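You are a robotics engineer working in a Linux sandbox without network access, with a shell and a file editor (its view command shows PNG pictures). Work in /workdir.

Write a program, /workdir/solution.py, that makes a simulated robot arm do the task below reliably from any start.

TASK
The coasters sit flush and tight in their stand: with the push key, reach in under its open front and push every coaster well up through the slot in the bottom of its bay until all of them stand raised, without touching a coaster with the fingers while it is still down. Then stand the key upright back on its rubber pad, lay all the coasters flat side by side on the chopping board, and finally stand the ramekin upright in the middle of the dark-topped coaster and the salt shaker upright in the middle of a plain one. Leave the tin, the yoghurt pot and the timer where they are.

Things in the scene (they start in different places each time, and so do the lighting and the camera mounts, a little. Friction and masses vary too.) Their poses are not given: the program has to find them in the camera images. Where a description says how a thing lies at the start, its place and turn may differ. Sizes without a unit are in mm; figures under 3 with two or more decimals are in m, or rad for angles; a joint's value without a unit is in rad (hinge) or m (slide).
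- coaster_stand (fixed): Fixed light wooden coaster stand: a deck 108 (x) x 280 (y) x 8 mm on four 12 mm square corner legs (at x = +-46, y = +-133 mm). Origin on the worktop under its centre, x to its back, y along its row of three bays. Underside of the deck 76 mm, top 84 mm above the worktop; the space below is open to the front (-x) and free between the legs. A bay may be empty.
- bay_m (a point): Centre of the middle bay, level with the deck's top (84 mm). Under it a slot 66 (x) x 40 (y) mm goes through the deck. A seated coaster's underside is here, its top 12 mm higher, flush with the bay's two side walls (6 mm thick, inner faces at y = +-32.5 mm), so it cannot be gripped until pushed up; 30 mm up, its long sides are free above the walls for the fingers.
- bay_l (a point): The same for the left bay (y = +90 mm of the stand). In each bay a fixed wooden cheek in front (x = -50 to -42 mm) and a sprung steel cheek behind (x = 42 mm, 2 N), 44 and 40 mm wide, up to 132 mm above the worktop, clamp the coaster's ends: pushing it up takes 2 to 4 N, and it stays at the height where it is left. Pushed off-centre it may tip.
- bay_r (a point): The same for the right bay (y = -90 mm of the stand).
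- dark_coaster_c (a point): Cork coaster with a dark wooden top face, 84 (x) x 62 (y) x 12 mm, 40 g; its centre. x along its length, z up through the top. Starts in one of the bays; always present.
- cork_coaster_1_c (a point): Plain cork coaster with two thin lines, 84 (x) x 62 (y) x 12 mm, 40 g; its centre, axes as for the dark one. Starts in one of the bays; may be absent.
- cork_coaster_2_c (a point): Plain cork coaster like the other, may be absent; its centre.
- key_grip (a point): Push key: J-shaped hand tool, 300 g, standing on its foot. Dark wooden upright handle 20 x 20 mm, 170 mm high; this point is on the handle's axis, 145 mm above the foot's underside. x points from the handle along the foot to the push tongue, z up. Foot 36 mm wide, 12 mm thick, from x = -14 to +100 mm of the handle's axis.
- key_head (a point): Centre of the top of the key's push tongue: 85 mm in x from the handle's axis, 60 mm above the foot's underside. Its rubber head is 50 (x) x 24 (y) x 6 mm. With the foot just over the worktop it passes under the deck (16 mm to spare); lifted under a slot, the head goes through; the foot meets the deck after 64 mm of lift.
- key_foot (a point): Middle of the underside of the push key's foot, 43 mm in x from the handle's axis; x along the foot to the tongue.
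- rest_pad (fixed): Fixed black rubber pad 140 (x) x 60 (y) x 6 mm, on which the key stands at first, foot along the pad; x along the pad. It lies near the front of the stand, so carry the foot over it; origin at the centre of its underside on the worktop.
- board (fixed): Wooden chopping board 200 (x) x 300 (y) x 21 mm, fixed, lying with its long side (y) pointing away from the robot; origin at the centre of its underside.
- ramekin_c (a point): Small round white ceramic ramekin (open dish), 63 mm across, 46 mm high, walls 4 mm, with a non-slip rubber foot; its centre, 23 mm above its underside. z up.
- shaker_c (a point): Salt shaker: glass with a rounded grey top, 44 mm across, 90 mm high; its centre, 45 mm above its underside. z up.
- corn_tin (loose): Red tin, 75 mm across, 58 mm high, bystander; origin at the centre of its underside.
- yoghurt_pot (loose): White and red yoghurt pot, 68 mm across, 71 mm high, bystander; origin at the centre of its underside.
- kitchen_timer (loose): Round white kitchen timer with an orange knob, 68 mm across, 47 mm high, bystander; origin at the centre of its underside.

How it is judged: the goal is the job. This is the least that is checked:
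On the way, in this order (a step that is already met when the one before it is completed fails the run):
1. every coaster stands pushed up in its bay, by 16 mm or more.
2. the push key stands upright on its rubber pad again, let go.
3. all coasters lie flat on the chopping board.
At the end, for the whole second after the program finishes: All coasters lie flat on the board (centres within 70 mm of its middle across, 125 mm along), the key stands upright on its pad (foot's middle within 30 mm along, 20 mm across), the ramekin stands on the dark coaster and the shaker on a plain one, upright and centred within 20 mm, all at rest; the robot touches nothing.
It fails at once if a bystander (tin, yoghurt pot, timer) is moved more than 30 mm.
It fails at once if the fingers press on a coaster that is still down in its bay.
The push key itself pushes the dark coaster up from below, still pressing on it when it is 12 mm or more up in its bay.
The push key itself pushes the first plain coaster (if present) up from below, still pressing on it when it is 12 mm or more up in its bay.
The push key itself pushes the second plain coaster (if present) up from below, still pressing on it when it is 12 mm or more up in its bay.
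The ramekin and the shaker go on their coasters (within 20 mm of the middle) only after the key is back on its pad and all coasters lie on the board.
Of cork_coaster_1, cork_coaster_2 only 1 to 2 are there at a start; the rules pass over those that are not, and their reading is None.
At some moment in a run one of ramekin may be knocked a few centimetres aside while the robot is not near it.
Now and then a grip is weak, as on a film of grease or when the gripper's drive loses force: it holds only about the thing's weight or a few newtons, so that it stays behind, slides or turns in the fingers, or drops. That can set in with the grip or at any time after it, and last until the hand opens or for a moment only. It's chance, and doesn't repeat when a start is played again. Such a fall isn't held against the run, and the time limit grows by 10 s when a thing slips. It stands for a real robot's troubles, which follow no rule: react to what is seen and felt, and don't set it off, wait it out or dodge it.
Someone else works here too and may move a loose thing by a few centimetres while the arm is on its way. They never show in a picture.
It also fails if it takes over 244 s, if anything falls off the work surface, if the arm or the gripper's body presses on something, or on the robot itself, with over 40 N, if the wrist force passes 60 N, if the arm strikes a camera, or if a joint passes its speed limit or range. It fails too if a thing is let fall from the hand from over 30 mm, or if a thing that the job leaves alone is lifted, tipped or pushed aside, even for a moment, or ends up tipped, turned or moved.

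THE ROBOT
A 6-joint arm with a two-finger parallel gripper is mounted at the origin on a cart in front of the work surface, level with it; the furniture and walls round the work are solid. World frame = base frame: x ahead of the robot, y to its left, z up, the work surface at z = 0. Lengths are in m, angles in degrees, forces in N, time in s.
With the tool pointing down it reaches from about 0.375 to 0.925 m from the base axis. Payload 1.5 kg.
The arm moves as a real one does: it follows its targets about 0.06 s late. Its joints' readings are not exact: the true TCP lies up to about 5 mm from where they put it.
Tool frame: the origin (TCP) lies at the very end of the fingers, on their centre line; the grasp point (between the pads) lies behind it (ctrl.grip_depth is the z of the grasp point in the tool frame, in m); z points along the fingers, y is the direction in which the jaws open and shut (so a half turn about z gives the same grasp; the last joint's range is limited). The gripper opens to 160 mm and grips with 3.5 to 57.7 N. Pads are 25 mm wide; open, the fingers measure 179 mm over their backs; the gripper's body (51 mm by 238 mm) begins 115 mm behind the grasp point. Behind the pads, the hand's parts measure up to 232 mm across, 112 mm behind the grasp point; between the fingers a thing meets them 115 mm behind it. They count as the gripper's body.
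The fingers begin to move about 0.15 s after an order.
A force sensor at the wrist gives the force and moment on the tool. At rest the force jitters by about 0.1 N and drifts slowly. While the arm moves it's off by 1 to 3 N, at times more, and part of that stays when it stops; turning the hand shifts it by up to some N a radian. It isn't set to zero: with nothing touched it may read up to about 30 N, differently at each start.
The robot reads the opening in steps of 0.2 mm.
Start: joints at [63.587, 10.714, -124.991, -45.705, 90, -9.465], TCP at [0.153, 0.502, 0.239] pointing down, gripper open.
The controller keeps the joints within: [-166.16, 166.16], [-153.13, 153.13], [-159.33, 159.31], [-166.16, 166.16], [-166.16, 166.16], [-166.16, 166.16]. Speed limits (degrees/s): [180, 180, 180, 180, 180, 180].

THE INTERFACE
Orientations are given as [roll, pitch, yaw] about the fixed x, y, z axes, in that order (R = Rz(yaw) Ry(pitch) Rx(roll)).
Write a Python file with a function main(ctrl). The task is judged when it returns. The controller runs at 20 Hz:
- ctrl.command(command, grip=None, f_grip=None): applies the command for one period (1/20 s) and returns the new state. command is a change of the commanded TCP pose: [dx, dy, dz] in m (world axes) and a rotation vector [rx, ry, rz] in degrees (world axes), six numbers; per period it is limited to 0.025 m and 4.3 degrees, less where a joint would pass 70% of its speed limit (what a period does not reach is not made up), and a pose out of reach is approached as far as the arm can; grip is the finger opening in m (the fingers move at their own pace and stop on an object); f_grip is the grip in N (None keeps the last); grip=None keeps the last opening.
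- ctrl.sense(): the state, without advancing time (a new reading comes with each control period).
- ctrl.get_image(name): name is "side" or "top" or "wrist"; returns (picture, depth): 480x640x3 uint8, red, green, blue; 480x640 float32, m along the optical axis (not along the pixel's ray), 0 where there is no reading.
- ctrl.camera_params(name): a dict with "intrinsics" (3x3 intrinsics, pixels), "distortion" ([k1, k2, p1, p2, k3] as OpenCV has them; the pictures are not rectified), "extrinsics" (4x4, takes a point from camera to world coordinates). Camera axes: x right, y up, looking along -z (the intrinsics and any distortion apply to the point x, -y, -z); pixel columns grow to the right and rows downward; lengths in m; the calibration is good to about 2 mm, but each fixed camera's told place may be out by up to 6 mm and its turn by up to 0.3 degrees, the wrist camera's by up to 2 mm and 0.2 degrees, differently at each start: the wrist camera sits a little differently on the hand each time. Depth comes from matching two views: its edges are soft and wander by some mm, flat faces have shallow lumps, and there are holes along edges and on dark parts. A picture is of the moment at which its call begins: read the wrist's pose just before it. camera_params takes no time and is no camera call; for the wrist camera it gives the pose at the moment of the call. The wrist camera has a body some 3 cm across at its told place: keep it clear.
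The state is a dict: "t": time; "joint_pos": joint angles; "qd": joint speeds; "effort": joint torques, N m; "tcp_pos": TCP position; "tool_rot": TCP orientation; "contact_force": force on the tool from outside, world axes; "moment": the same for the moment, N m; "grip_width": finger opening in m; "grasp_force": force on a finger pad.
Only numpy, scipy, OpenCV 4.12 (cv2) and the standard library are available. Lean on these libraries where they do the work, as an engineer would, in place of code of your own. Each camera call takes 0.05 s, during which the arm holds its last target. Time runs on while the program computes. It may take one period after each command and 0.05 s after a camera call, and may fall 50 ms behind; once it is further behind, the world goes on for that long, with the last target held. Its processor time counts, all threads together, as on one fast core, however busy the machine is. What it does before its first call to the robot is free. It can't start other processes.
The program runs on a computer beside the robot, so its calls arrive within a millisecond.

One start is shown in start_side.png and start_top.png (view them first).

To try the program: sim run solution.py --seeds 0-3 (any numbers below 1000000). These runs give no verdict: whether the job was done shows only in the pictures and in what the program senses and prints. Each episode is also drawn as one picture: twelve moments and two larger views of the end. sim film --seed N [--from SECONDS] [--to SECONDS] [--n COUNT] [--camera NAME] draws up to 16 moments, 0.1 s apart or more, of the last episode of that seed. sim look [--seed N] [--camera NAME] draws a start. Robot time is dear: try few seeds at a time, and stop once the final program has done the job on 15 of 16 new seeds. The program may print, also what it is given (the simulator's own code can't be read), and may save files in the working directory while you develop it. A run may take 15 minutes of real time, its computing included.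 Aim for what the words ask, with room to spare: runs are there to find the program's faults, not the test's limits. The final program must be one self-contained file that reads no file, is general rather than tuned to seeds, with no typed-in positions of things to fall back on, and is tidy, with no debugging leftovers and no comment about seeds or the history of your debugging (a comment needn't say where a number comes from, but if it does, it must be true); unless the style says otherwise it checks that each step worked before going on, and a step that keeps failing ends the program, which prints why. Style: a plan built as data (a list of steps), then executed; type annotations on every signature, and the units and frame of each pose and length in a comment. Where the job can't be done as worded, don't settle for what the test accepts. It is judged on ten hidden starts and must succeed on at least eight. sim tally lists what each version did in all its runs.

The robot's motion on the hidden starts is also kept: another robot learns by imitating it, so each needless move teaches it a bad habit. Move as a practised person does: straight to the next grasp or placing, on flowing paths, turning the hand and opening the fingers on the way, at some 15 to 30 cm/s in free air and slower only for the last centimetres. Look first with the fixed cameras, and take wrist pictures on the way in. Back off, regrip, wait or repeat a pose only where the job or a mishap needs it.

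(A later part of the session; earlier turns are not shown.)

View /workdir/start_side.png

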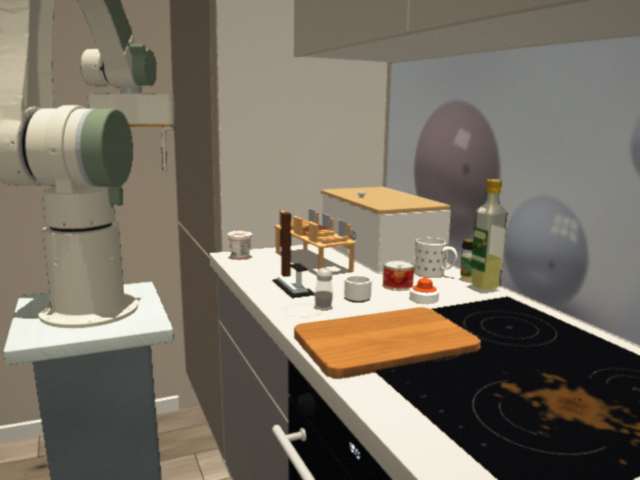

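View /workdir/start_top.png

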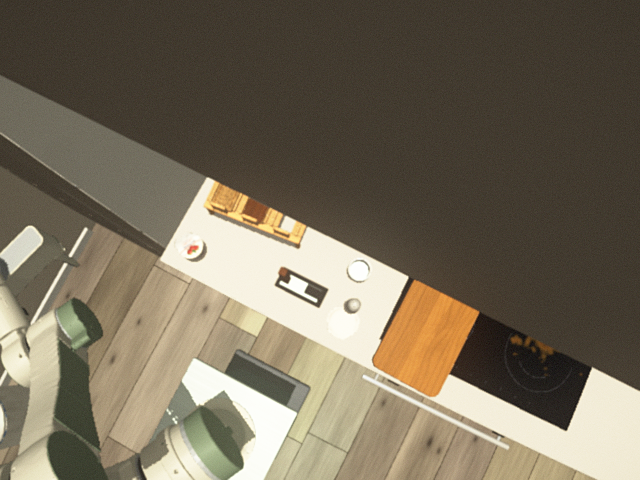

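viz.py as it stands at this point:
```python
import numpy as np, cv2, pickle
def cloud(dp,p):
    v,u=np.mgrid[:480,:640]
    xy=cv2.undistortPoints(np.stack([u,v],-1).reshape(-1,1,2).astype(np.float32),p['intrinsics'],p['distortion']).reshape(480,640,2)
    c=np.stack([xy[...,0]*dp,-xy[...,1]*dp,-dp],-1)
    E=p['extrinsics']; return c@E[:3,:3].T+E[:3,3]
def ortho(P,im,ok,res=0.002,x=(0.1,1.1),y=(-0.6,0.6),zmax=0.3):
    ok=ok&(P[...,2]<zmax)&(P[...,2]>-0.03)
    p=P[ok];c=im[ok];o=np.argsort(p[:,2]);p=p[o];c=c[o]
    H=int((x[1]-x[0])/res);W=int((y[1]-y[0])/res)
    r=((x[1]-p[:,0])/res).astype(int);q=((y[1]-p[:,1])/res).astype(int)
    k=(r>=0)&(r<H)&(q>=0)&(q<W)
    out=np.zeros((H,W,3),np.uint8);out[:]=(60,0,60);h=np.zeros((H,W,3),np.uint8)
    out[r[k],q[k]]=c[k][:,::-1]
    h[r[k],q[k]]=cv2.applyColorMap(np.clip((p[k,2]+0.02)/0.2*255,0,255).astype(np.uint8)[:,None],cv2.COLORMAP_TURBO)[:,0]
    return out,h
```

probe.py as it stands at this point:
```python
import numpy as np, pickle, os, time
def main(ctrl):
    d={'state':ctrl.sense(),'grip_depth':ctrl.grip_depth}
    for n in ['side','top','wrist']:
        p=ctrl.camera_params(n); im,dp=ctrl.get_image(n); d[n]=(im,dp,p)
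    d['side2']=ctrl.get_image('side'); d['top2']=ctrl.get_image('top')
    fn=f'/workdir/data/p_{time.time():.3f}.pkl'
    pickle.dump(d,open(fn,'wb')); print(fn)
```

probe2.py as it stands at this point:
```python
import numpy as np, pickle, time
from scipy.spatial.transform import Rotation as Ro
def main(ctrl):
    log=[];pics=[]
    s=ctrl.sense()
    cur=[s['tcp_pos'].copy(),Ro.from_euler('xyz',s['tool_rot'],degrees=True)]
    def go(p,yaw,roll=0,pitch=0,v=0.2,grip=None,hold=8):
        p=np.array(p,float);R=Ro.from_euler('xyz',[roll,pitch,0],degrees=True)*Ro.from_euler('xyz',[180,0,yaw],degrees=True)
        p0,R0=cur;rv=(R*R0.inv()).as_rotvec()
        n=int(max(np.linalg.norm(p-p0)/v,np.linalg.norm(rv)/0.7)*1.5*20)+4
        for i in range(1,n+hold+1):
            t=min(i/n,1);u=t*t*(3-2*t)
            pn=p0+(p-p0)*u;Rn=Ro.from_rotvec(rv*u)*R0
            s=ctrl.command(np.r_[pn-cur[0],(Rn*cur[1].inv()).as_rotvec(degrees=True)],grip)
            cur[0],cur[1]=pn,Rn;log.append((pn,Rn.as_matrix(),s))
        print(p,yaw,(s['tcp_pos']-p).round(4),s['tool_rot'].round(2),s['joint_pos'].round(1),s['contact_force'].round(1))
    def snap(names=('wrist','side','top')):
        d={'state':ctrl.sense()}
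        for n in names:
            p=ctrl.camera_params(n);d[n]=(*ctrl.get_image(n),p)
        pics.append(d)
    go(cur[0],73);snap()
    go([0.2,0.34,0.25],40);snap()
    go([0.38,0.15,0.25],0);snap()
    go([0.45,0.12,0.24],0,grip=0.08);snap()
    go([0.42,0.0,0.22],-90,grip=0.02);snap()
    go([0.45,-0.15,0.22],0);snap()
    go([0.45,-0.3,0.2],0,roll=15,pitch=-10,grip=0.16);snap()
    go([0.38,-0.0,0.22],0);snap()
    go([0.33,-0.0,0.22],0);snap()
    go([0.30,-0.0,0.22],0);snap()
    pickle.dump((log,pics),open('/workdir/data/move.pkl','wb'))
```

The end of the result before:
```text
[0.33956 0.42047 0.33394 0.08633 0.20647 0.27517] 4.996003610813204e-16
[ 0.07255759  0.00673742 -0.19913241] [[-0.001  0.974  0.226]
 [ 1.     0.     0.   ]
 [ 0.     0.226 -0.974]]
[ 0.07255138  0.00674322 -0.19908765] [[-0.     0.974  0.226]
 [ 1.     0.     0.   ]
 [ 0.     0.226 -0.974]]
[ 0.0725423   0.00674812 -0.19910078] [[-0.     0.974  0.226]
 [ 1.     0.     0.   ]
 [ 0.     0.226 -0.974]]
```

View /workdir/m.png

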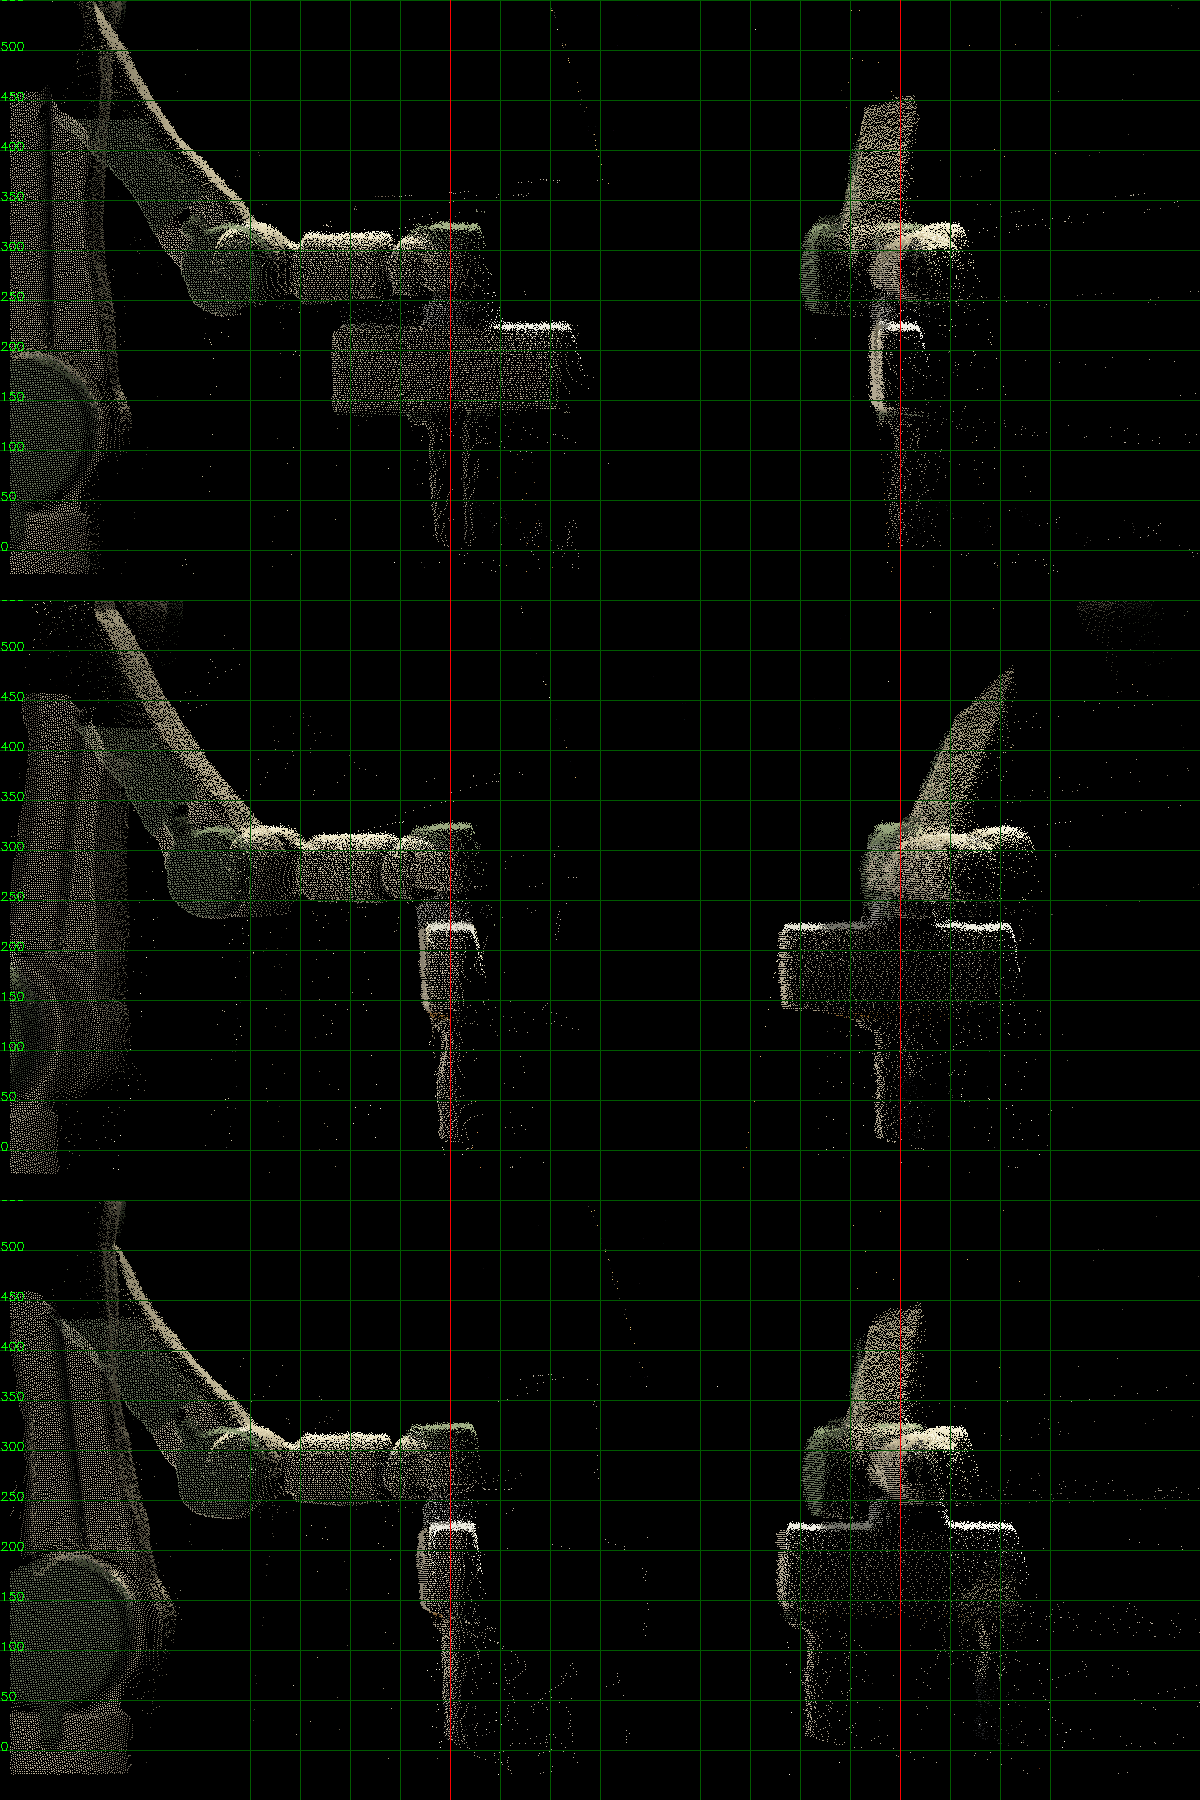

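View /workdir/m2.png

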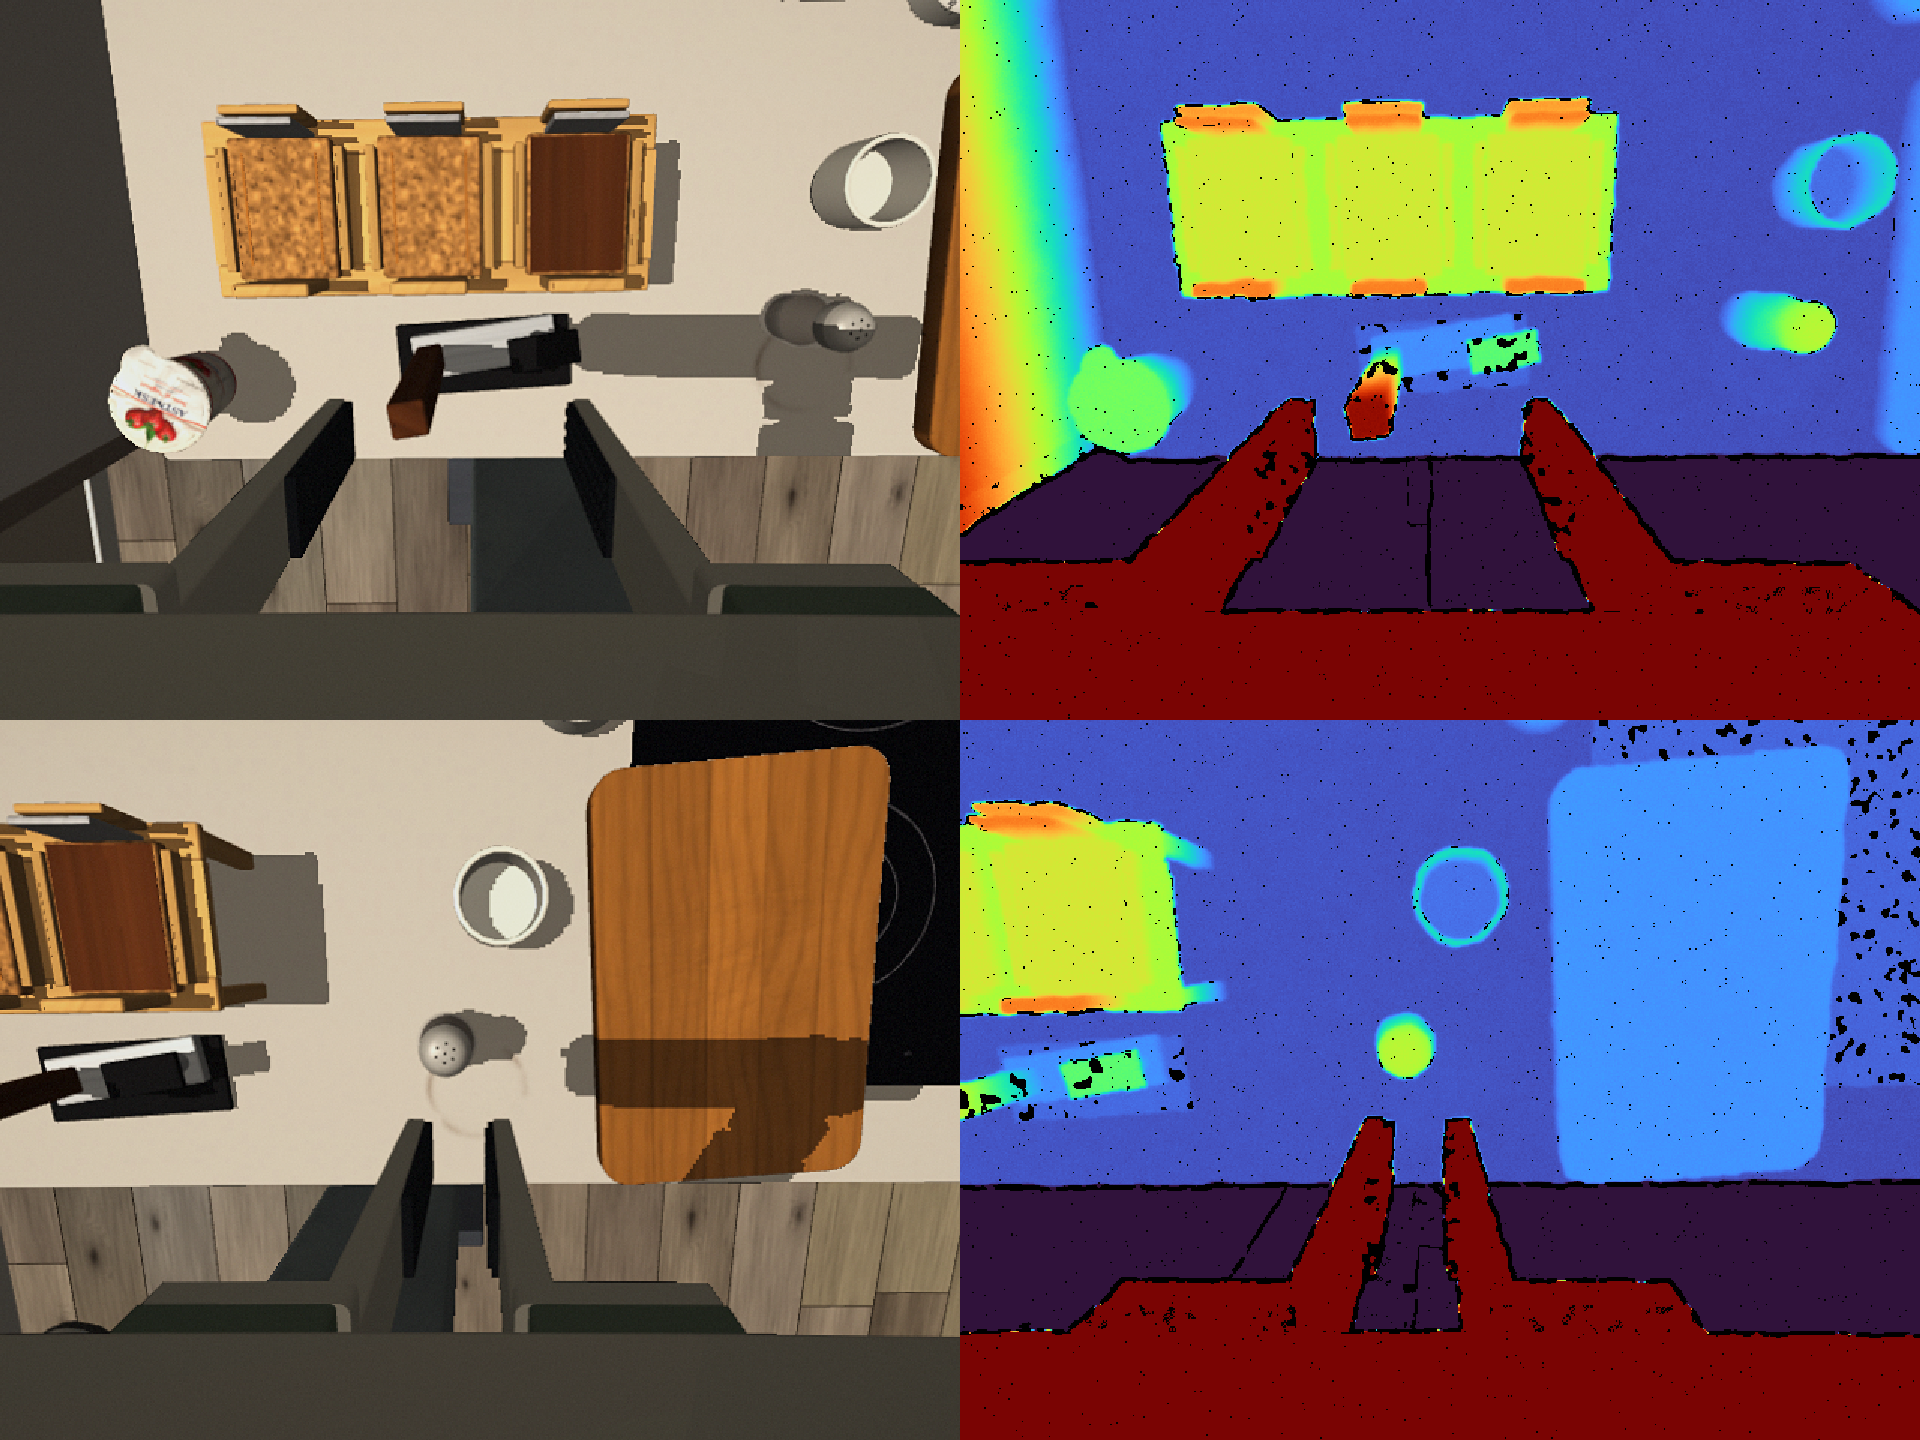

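```bash
cd /workdir; cat > geo.py <<'E'
from viz import *
log,pics=pickle.load(open('data/move.pkl','rb'))
Ps=[];Cs=[]
for i in [2,3,4,5]:
    im,dp,p=pics[i]['wrist'];P=cloud(dp,p)
    g=cv2.morphologyEx(dp,cv2.MORPH_GRADIENT,np.ones((3,3),np.uint8))
    k=(dp>0.2)&(g<0.012)&(P[...,2]<0.19)&(P[...,2]>-0.01);Ps.append(P[k]);Cs.append(im[k][:,::-1])
    t=P[k&(np.abs(P[...,2])<0.004)&(P[...,1]>-0.2)&(P[...,1]<0.3)];print('table',np.linalg.lstsq(np.c_[t[:,:2]-t[:,:2].mean(0),np.ones(len(t))],t[:,2],rcond=None)[0],t[:,2].std(), 'edge',np.percentile(t[:,0],0.1))
    w=P[(dp>0)&(P[...,2]>0.09)&(P[...,1]>0.35)&(P[...,0]>0.4)&(dp>0.2)]
    if len(w):print('wall',np.percentile(w[:,1],[5,50,95]))
    k=(dp>0.2)&(P[...,2]>0.08)&(P[...,2]<0.088)&(P[...,0]>0.48)&(P[...,0]<0.68)&(P[...,1]<0.33)&(P[...,1]>-0.05)&(g<0.004);print(cv2.minAreaRect(P[k][:,:2].astype(np.float32)))
P=np.vstack(Ps);C=np.vstack(Cs)
def three(c,yaw,box,sc):
    R=np.array([[np.cos(yaw),-np.sin(yaw),0],[np.sin(yaw),np.cos(yaw),0],[0,0,1]]);q=(P-c)@R
    k=(np.abs(q[:,0])<box[0])&(np.abs(q[:,1])<box[1])&(q[:,2]>0.003);q=q[k];cc=C[k];o=np.argsort(q[:,2]);q=q[o];cc=cc[o]
    outs=[]
    for a,b in [(1,0),(0,2),(1,2)]:
        img=np.full((600,640,3),(120,60,60),np.uint8);oy=300 if b==0 else 560
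        for t in range(-200,200,20):
            cv2.line(img,(int(320+t*sc),0),(int(320+t*sc),600),(0,140,0) if t else (0,0,255));cv2.line(img,(0,int(oy-t*sc)),(640,int(oy-t*sc)),(0,140,0) if t else (0,0,255))
        u=(320+q[:,a]*1000*sc).astype(int);v=(oy-q[:,b]*1000*sc).astype(int);m=(u>=0)&(u<640)&(v>=0)&(v<600);img[v[m],u[m]]=cc[m];outs.append(img)
    return np.hstack(outs)
cv2.imwrite('m.png',np.vstack([three([0.545,0.14,0],0,(0.08,0.16),2),three([0.43,0.1,0],-1.45,(0.1,0.04),3)]))
im,dp,p=pics[3]['wrist'];P=cloud(dp,p);s=pics[3]['state'];from scipy.spatial.transform import Rotation as Ro
q=(P-s['tcp_pos'])@Ro.from_euler('xyz',s['tool_rot'],degrees=True).as_matrix()
for u,v in [(230,270),(233,300),(200,325),(197,365),(380,272),(380,300),(403,325),(405,365)]: print(u,v,q[v,u].round(4),im[v,u])
E
python3 geo.py; sim run probe.py --seeds 16-39 | grep -v -e peaks -e printed > l.txt; python3 - <<'E'
import re,os
t=open('/workdir/l.txt').read()
for s,f in re.findall(r'seed (\d+):.*\n\s+(\S+pkl)',t): os.rename(f,f'/workdir/data/s{s}.pkl')
E
ls data | wc -l
```

View /workdir/m.png

```text
table [-0.00116452  0.00187366 -0.00228033] 0.0011180239035323849 edge 0.1140655995819405
wall [0.38301127 0.38425911 0.3855777 ]
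((0.5391225218772888, 0.14272865653038025), (0.10532757639884949, 0.2773166000843048), 0.1762373149394989)
table [-0.00160696  0.00191171 -0.00231791] 0.0010004314095229015 edge 0.34128071324322395
wall [0.38314015 0.38443767 0.38576711]
((0.540276050567627, 0.14268964529037476), (0.10434730350971222, 0.27708250284194946), 1.0665959119796753)
table [-0.00207699  0.00309245 -0.00200743] 0.0011289293111896711 edge 0.018424966388875662
((0.5412993431091309, 0.06427793204784393), (0.10364414006471634, 0.1199980154633522), 0.7525899410247803)
table [ 0.00079147  0.0023515  -0.00149161] 0.000973365991916537 edge 0.34230212939761734
((0.5439594984054565, 0.06282717734575272), (0.10431523621082306, 0.12201465666294098), 0.55980384349823)
230 270 [ 0.0104 -0.0415 -0.0046] [4 4 7]
233 300 [-0.0056 -0.0397 -0.009 ] [12 11 13]
200 325 [ 0.0068 -0.0396 -0.0648] [5 7 5]
197 365 [-0.0087 -0.0408 -0.0682] [13 14 16]
380 272 [ 0.0726  0.0068 -0.1991] [11 11 11]
380 300 [-0.0019  0.0399 -0.0181] [13 13 11]
403 325 [ 0.0077  0.0403 -0.0668] [18 16 17]
405 365 [-0.0087  0.0416 -0.0683] [17 17 18]
41
```

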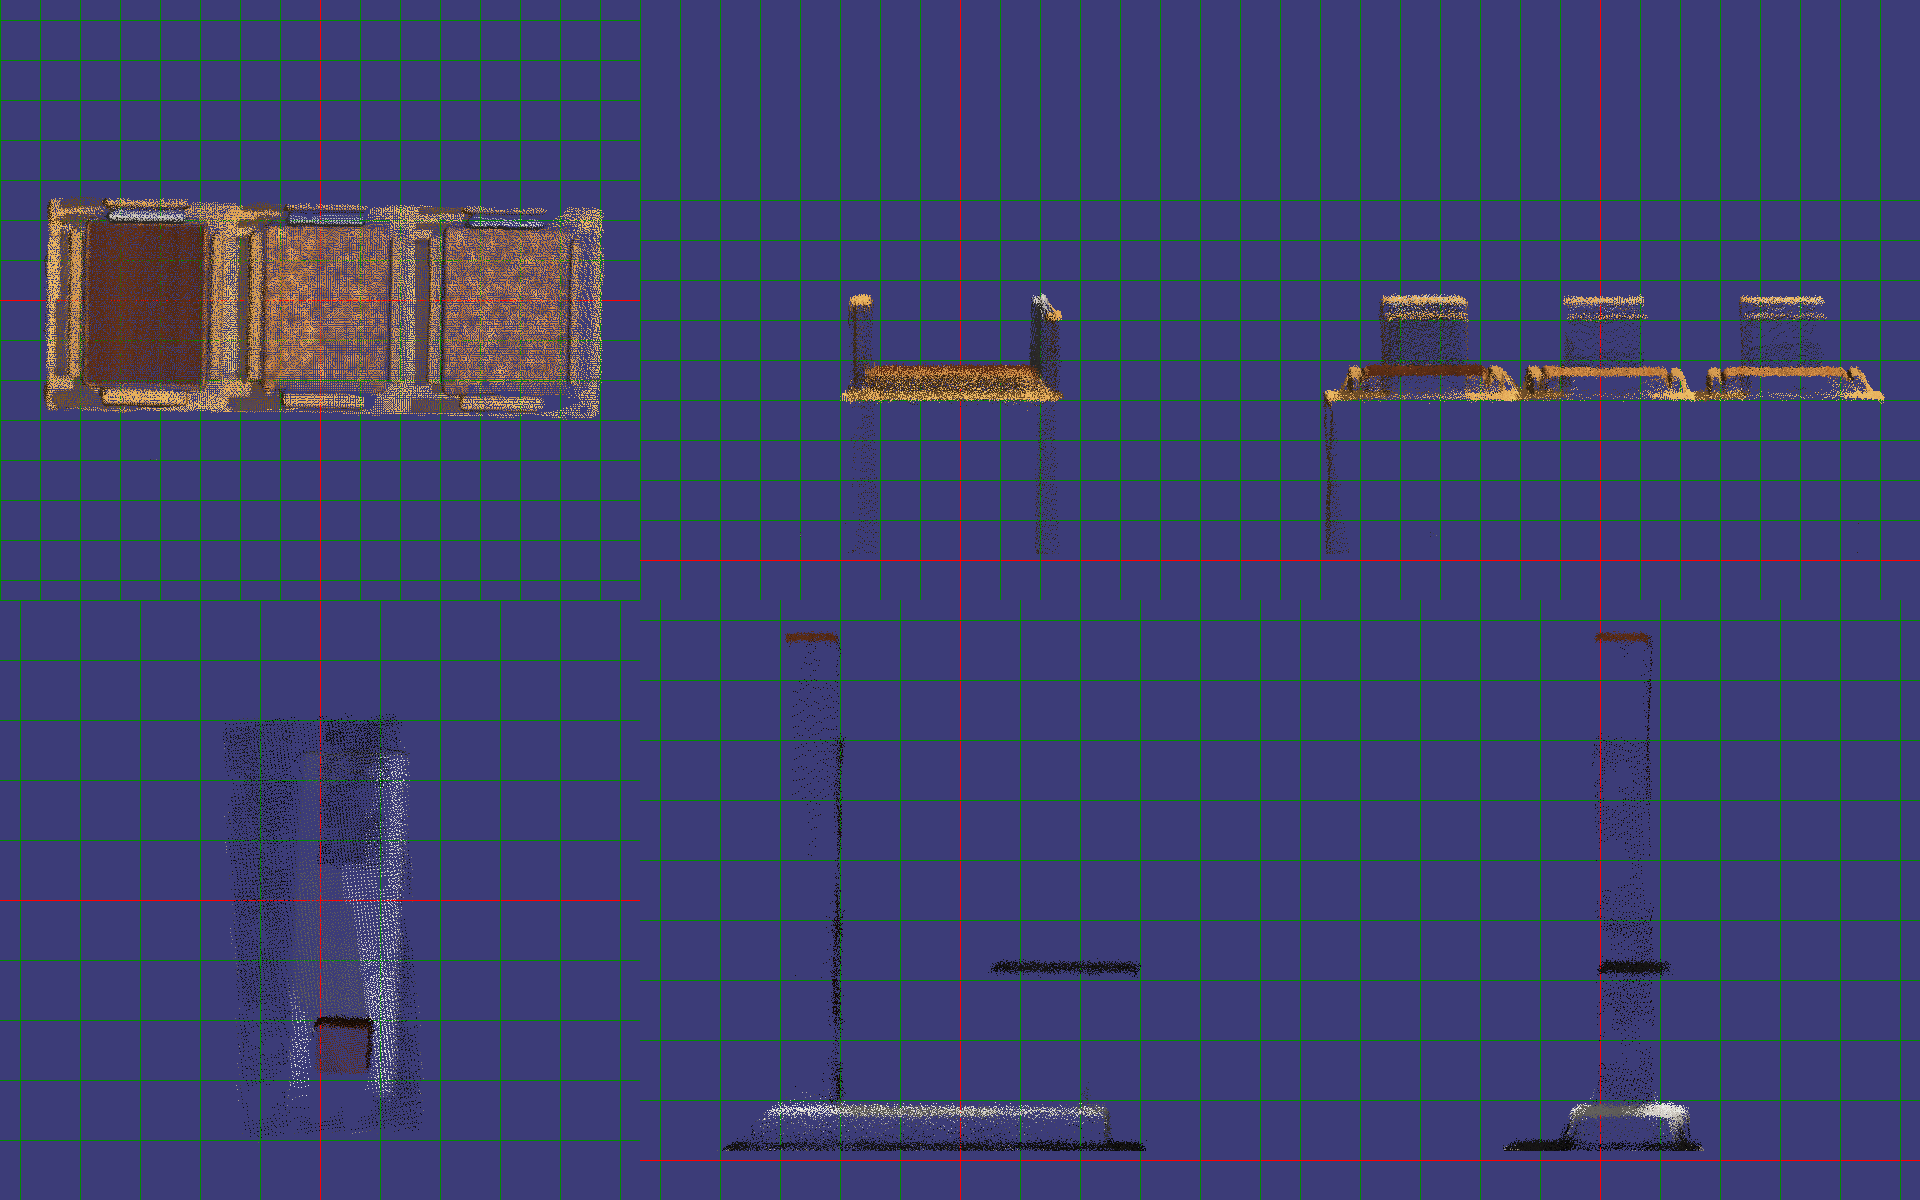

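```bash
cd /workdir; python3 -c "
from viz import *
rows=[]
for s in range(16,40):
    d=pickle.load(open(f'data/s{s}.pkl','rb'))
    P=[];C=[]
    im,dp,p=d['side'];Q=cloud(dp,p);o,h=ortho(Q,im,dp>0,res=0.0025,x=(0.28,0.8),y=(-0.5,0.45))
    o=np.where((h.sum(2)>0)[...,None],o,cv2.dilate(o*(h.sum(2)>0)[...,None].astype(np.uint8),np.ones((2,2),np.uint8)))
    im,dp,p=d['top'];Q=cloud(dp,p);o2,h2=ortho(Q,im,dp>0,res=0.0025,x=(0.28,0.8),y=(-0.5,0.45))
    m=h2.sum(2)>0;o2[~m]=0;o3=cv2.dilate(o2,np.ones((2,2),np.uint8));o2[~m]=o3[~m];m=o2.sum(2)>0;o[m]=o2[m]
    cv2.putText(o,str(s),(5,20),0,.7,(0,255,0),2);rows.append(o)
cv2.imwrite('m.png',cv2.resize(np.vstack([np.hstack(rows[i:i+4]) for i in range(0,24,4)]),None,fx=1.25,fy=1.25))
"
```

View /workdir/m.png

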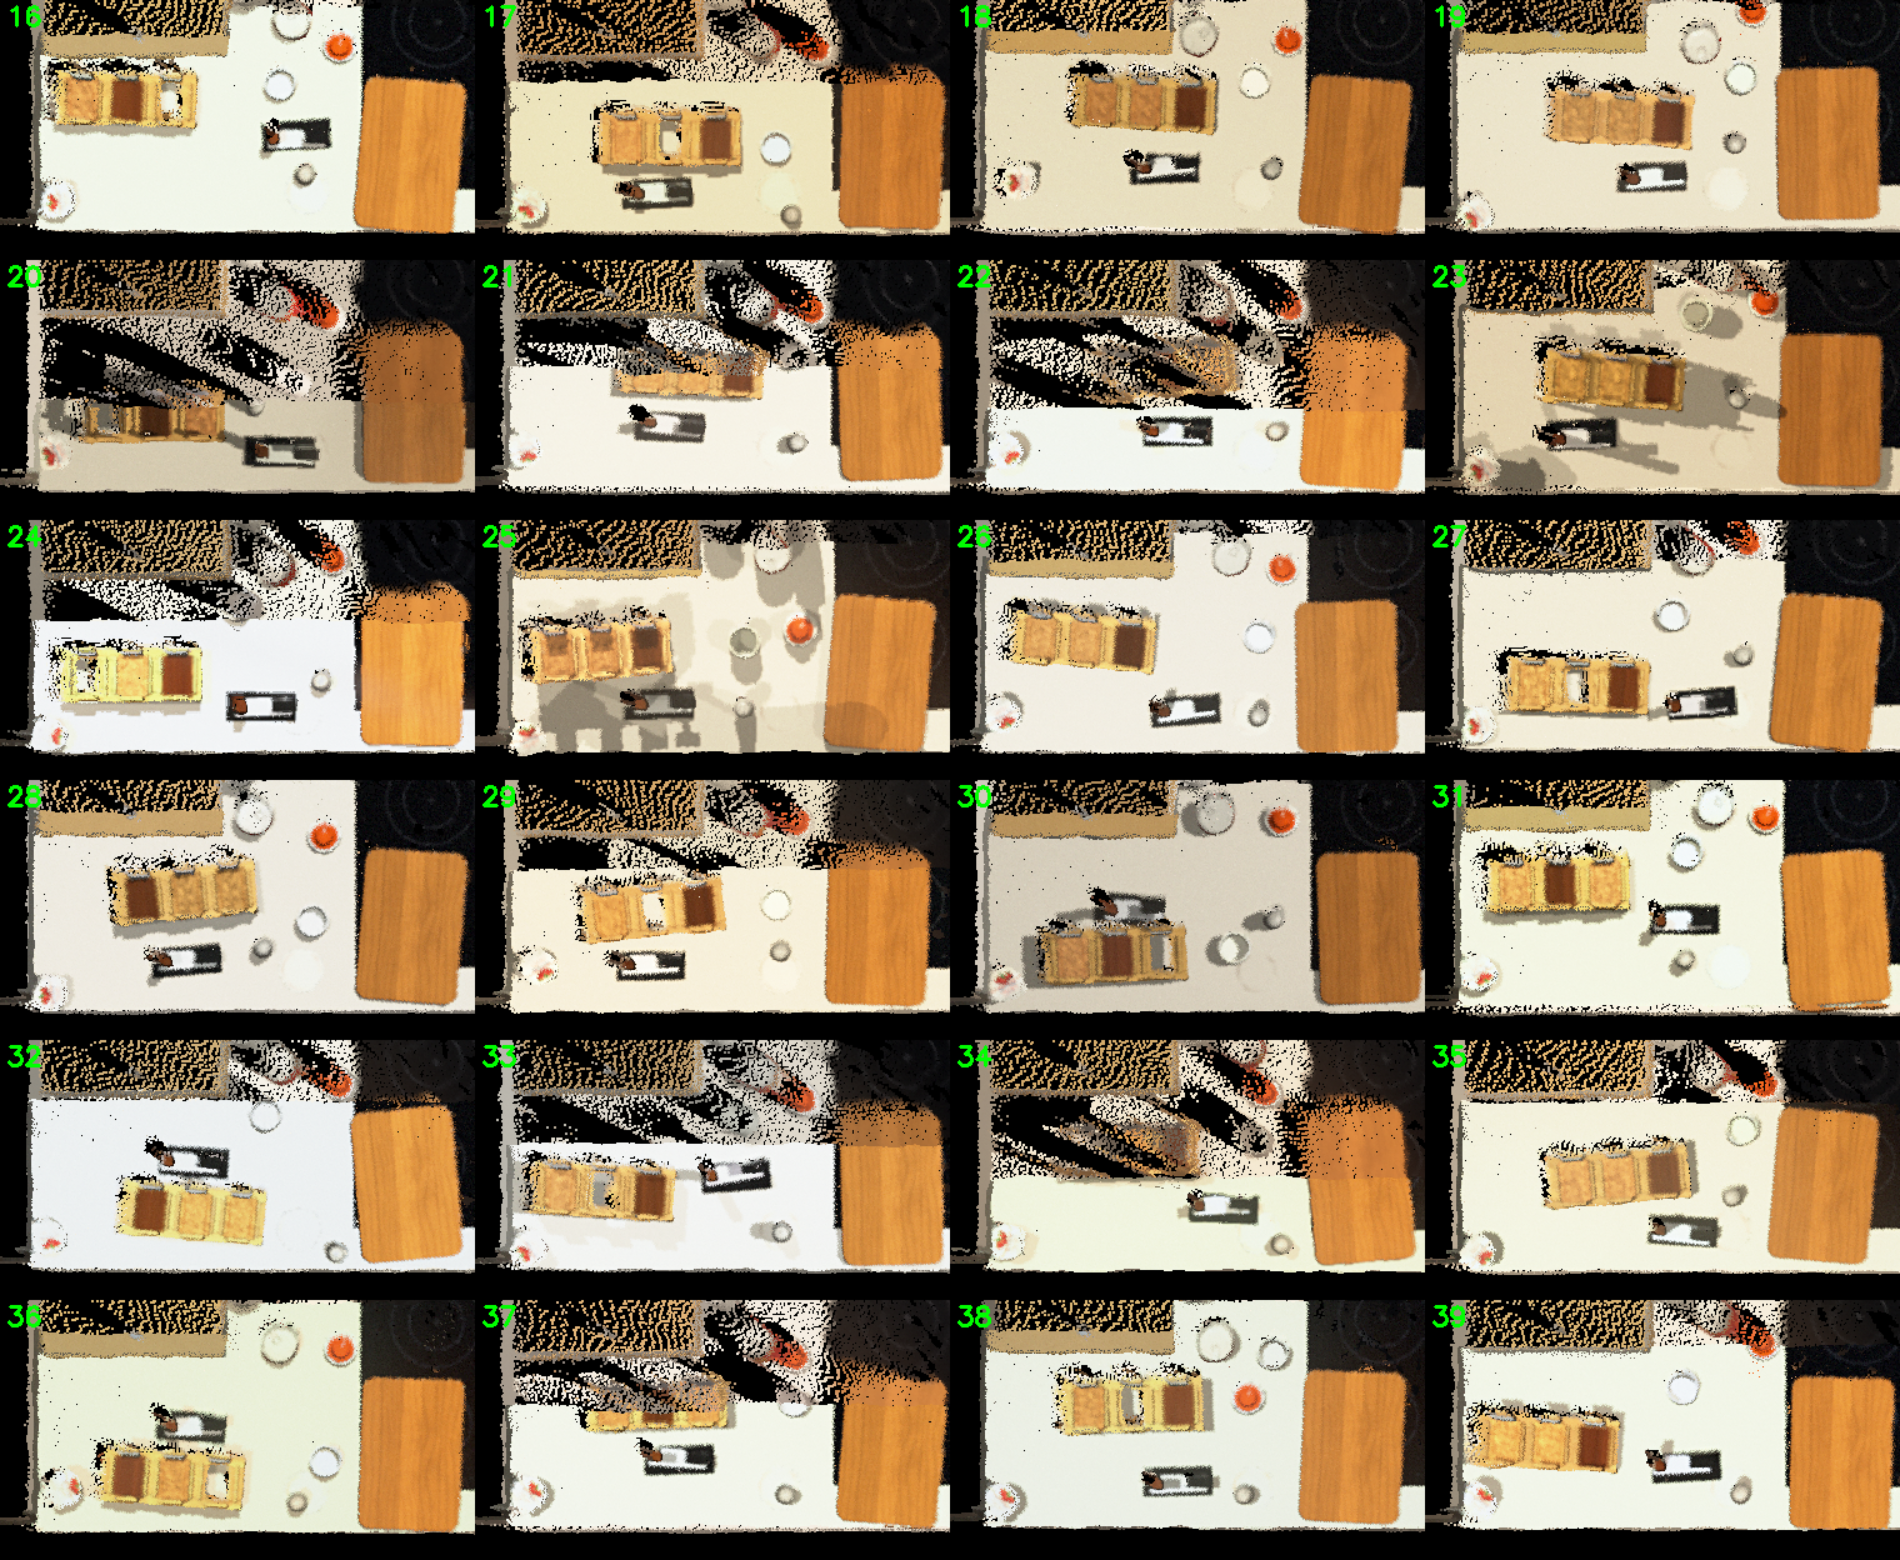

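```bash
cd /workdir; cat > geo2.py <<'E'
from viz import *
log,pics=pickle.load(open('data/move.pkl','rb'))
img=np.full((500,1500,3),(120,60,60),np.uint8)
for i in [3,4,5,6]:
    im,dp,p=pics[i]['wrist'];P=cloud(dp,p)
    g=cv2.morphologyEx(dp,cv2.MORPH_GRADIENT,np.ones((3,3),np.uint8))
    for j,(c,zt) in enumerate([((0.47,-0.135),0.075),((0.567,-0.176),0.036),((0.41,0.33),0.062)]):
        k=(dp>0.2)&(np.hypot(P[...,0]-c[0],P[...,1]-c[1])<0.055)&(P[...,2]<0.1)&(g<0.012)
        t=P[k&(P[...,2]>zt)]
        if len(t)<50: continue
        cc,r=cv2.minEnclosingCircle(t[:,:2].astype(np.float32));print(i,j,np.round(cc,4),round(r,4),t[:,2].max().round(4),cv2.cvtColor(im[k&(P[...,2]>zt)][None],cv2.COLOR_RGB2HSV)[0].mean(0))
        q=P[k];rr=np.hypot(q[:,0]-cc[0],q[:,1]-cc[1]);img[np.clip(470-q[:,2]*4500,0,499).astype(int),(j*500+50+rr*4500).astype(int)]=im[k][:,::-1]
for t in range(0,110,10):
    cv2.line(img,(0,470-t*45//10),(1500,470-t*45//10),(0,140,0))
    for j in range(3): cv2.line(img,(j*500+50+t*45//10,0),(j*500+50+t*45//10,500),(0,140,0))
cv2.imwrite('m.png',img)
w=[(round(s['t'],2),round(s['grip_width'],4)) for _,_,s in log];print([w[i] for i in range(1,len(w)) if w[i][1]!=w[i-1][1]])
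E
python3 geo2.py
```

View /workdir/m.png

```text
3 0 [ 0.4637 -0.1318] 0.0153 0.0881 [ 18.51086957  39.86684783 122.33288043]
3 1 [ 0.5613 -0.1706] 0.0319 0.0444 [ 22.11990408  39.45443645 159.27577938]
3 2 [0.4101 0.3447] 0.041 0.0997 [ 26.36269992  48.28462998 197.08701545]
4 0 [ 0.4628 -0.1335] 0.0159 0.0891 [18.52994924 40.08324873 86.37055838]
4 1 [ 0.56 -0.17] 0.032 0.0449 [ 22.8221709   36.02655889 163.94803695]
5 0 [ 0.4647 -0.1352] 0.0155 0.089 [ 18.66976127  38.64456233 156.84615385]
5 1 [ 0.5618 -0.1712] 0.0303 0.0456 [ 28.09785933  27.14067278 201.71865443]
6 0 [ 0.4648 -0.1408] 0.0149 0.0896 [ 18.61356932  38.41297935 138.90117994]
6 1 [ 0.5617 -0.1717] 0.0315 0.0461 [ 24.67661692  36.88557214 138.64013267]
[(5.65, 0.1555), (5.7, 0.1475), (5.75, 0.1379), (5.8, 0.1281), (5.85, 0.1181), (5.9, 0.1078), (5.95, 0.0978), (6.0, 0.0878), (6.05, 0.0828), (6.1, 0.0809), (6.15, 0.0803), (6.2, 0.08), (6.95, 0.0757), (7.0, 0.0675), (7.05, 0.0579), (7.1, 0.0481), (7.15, 0.0381), (7.2, 0.028), (7.25, 0.0228), (7.3, 0.021), (7.35, 0.0203), (7.4, 0.0201), (15.15, 0.0244), (15.2, 0.0326), (15.25, 0.042), (15.3, 0.052), (15.35, 0.062), (15.4, 0.072), (15.45, 0.0823), (15.5, 0.0923), (15.55, 0.1026), (15.6, 0.1126), (15.65, 0.1229), (15.7, 0.1329), (15.75, 0.1432), (15.8, 0.1528), (15.85, 0.1575), (15.9, 0.1591), (15.95, 0.1596), (16.0, 0.1598), (16.1, 0.1601)]
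```

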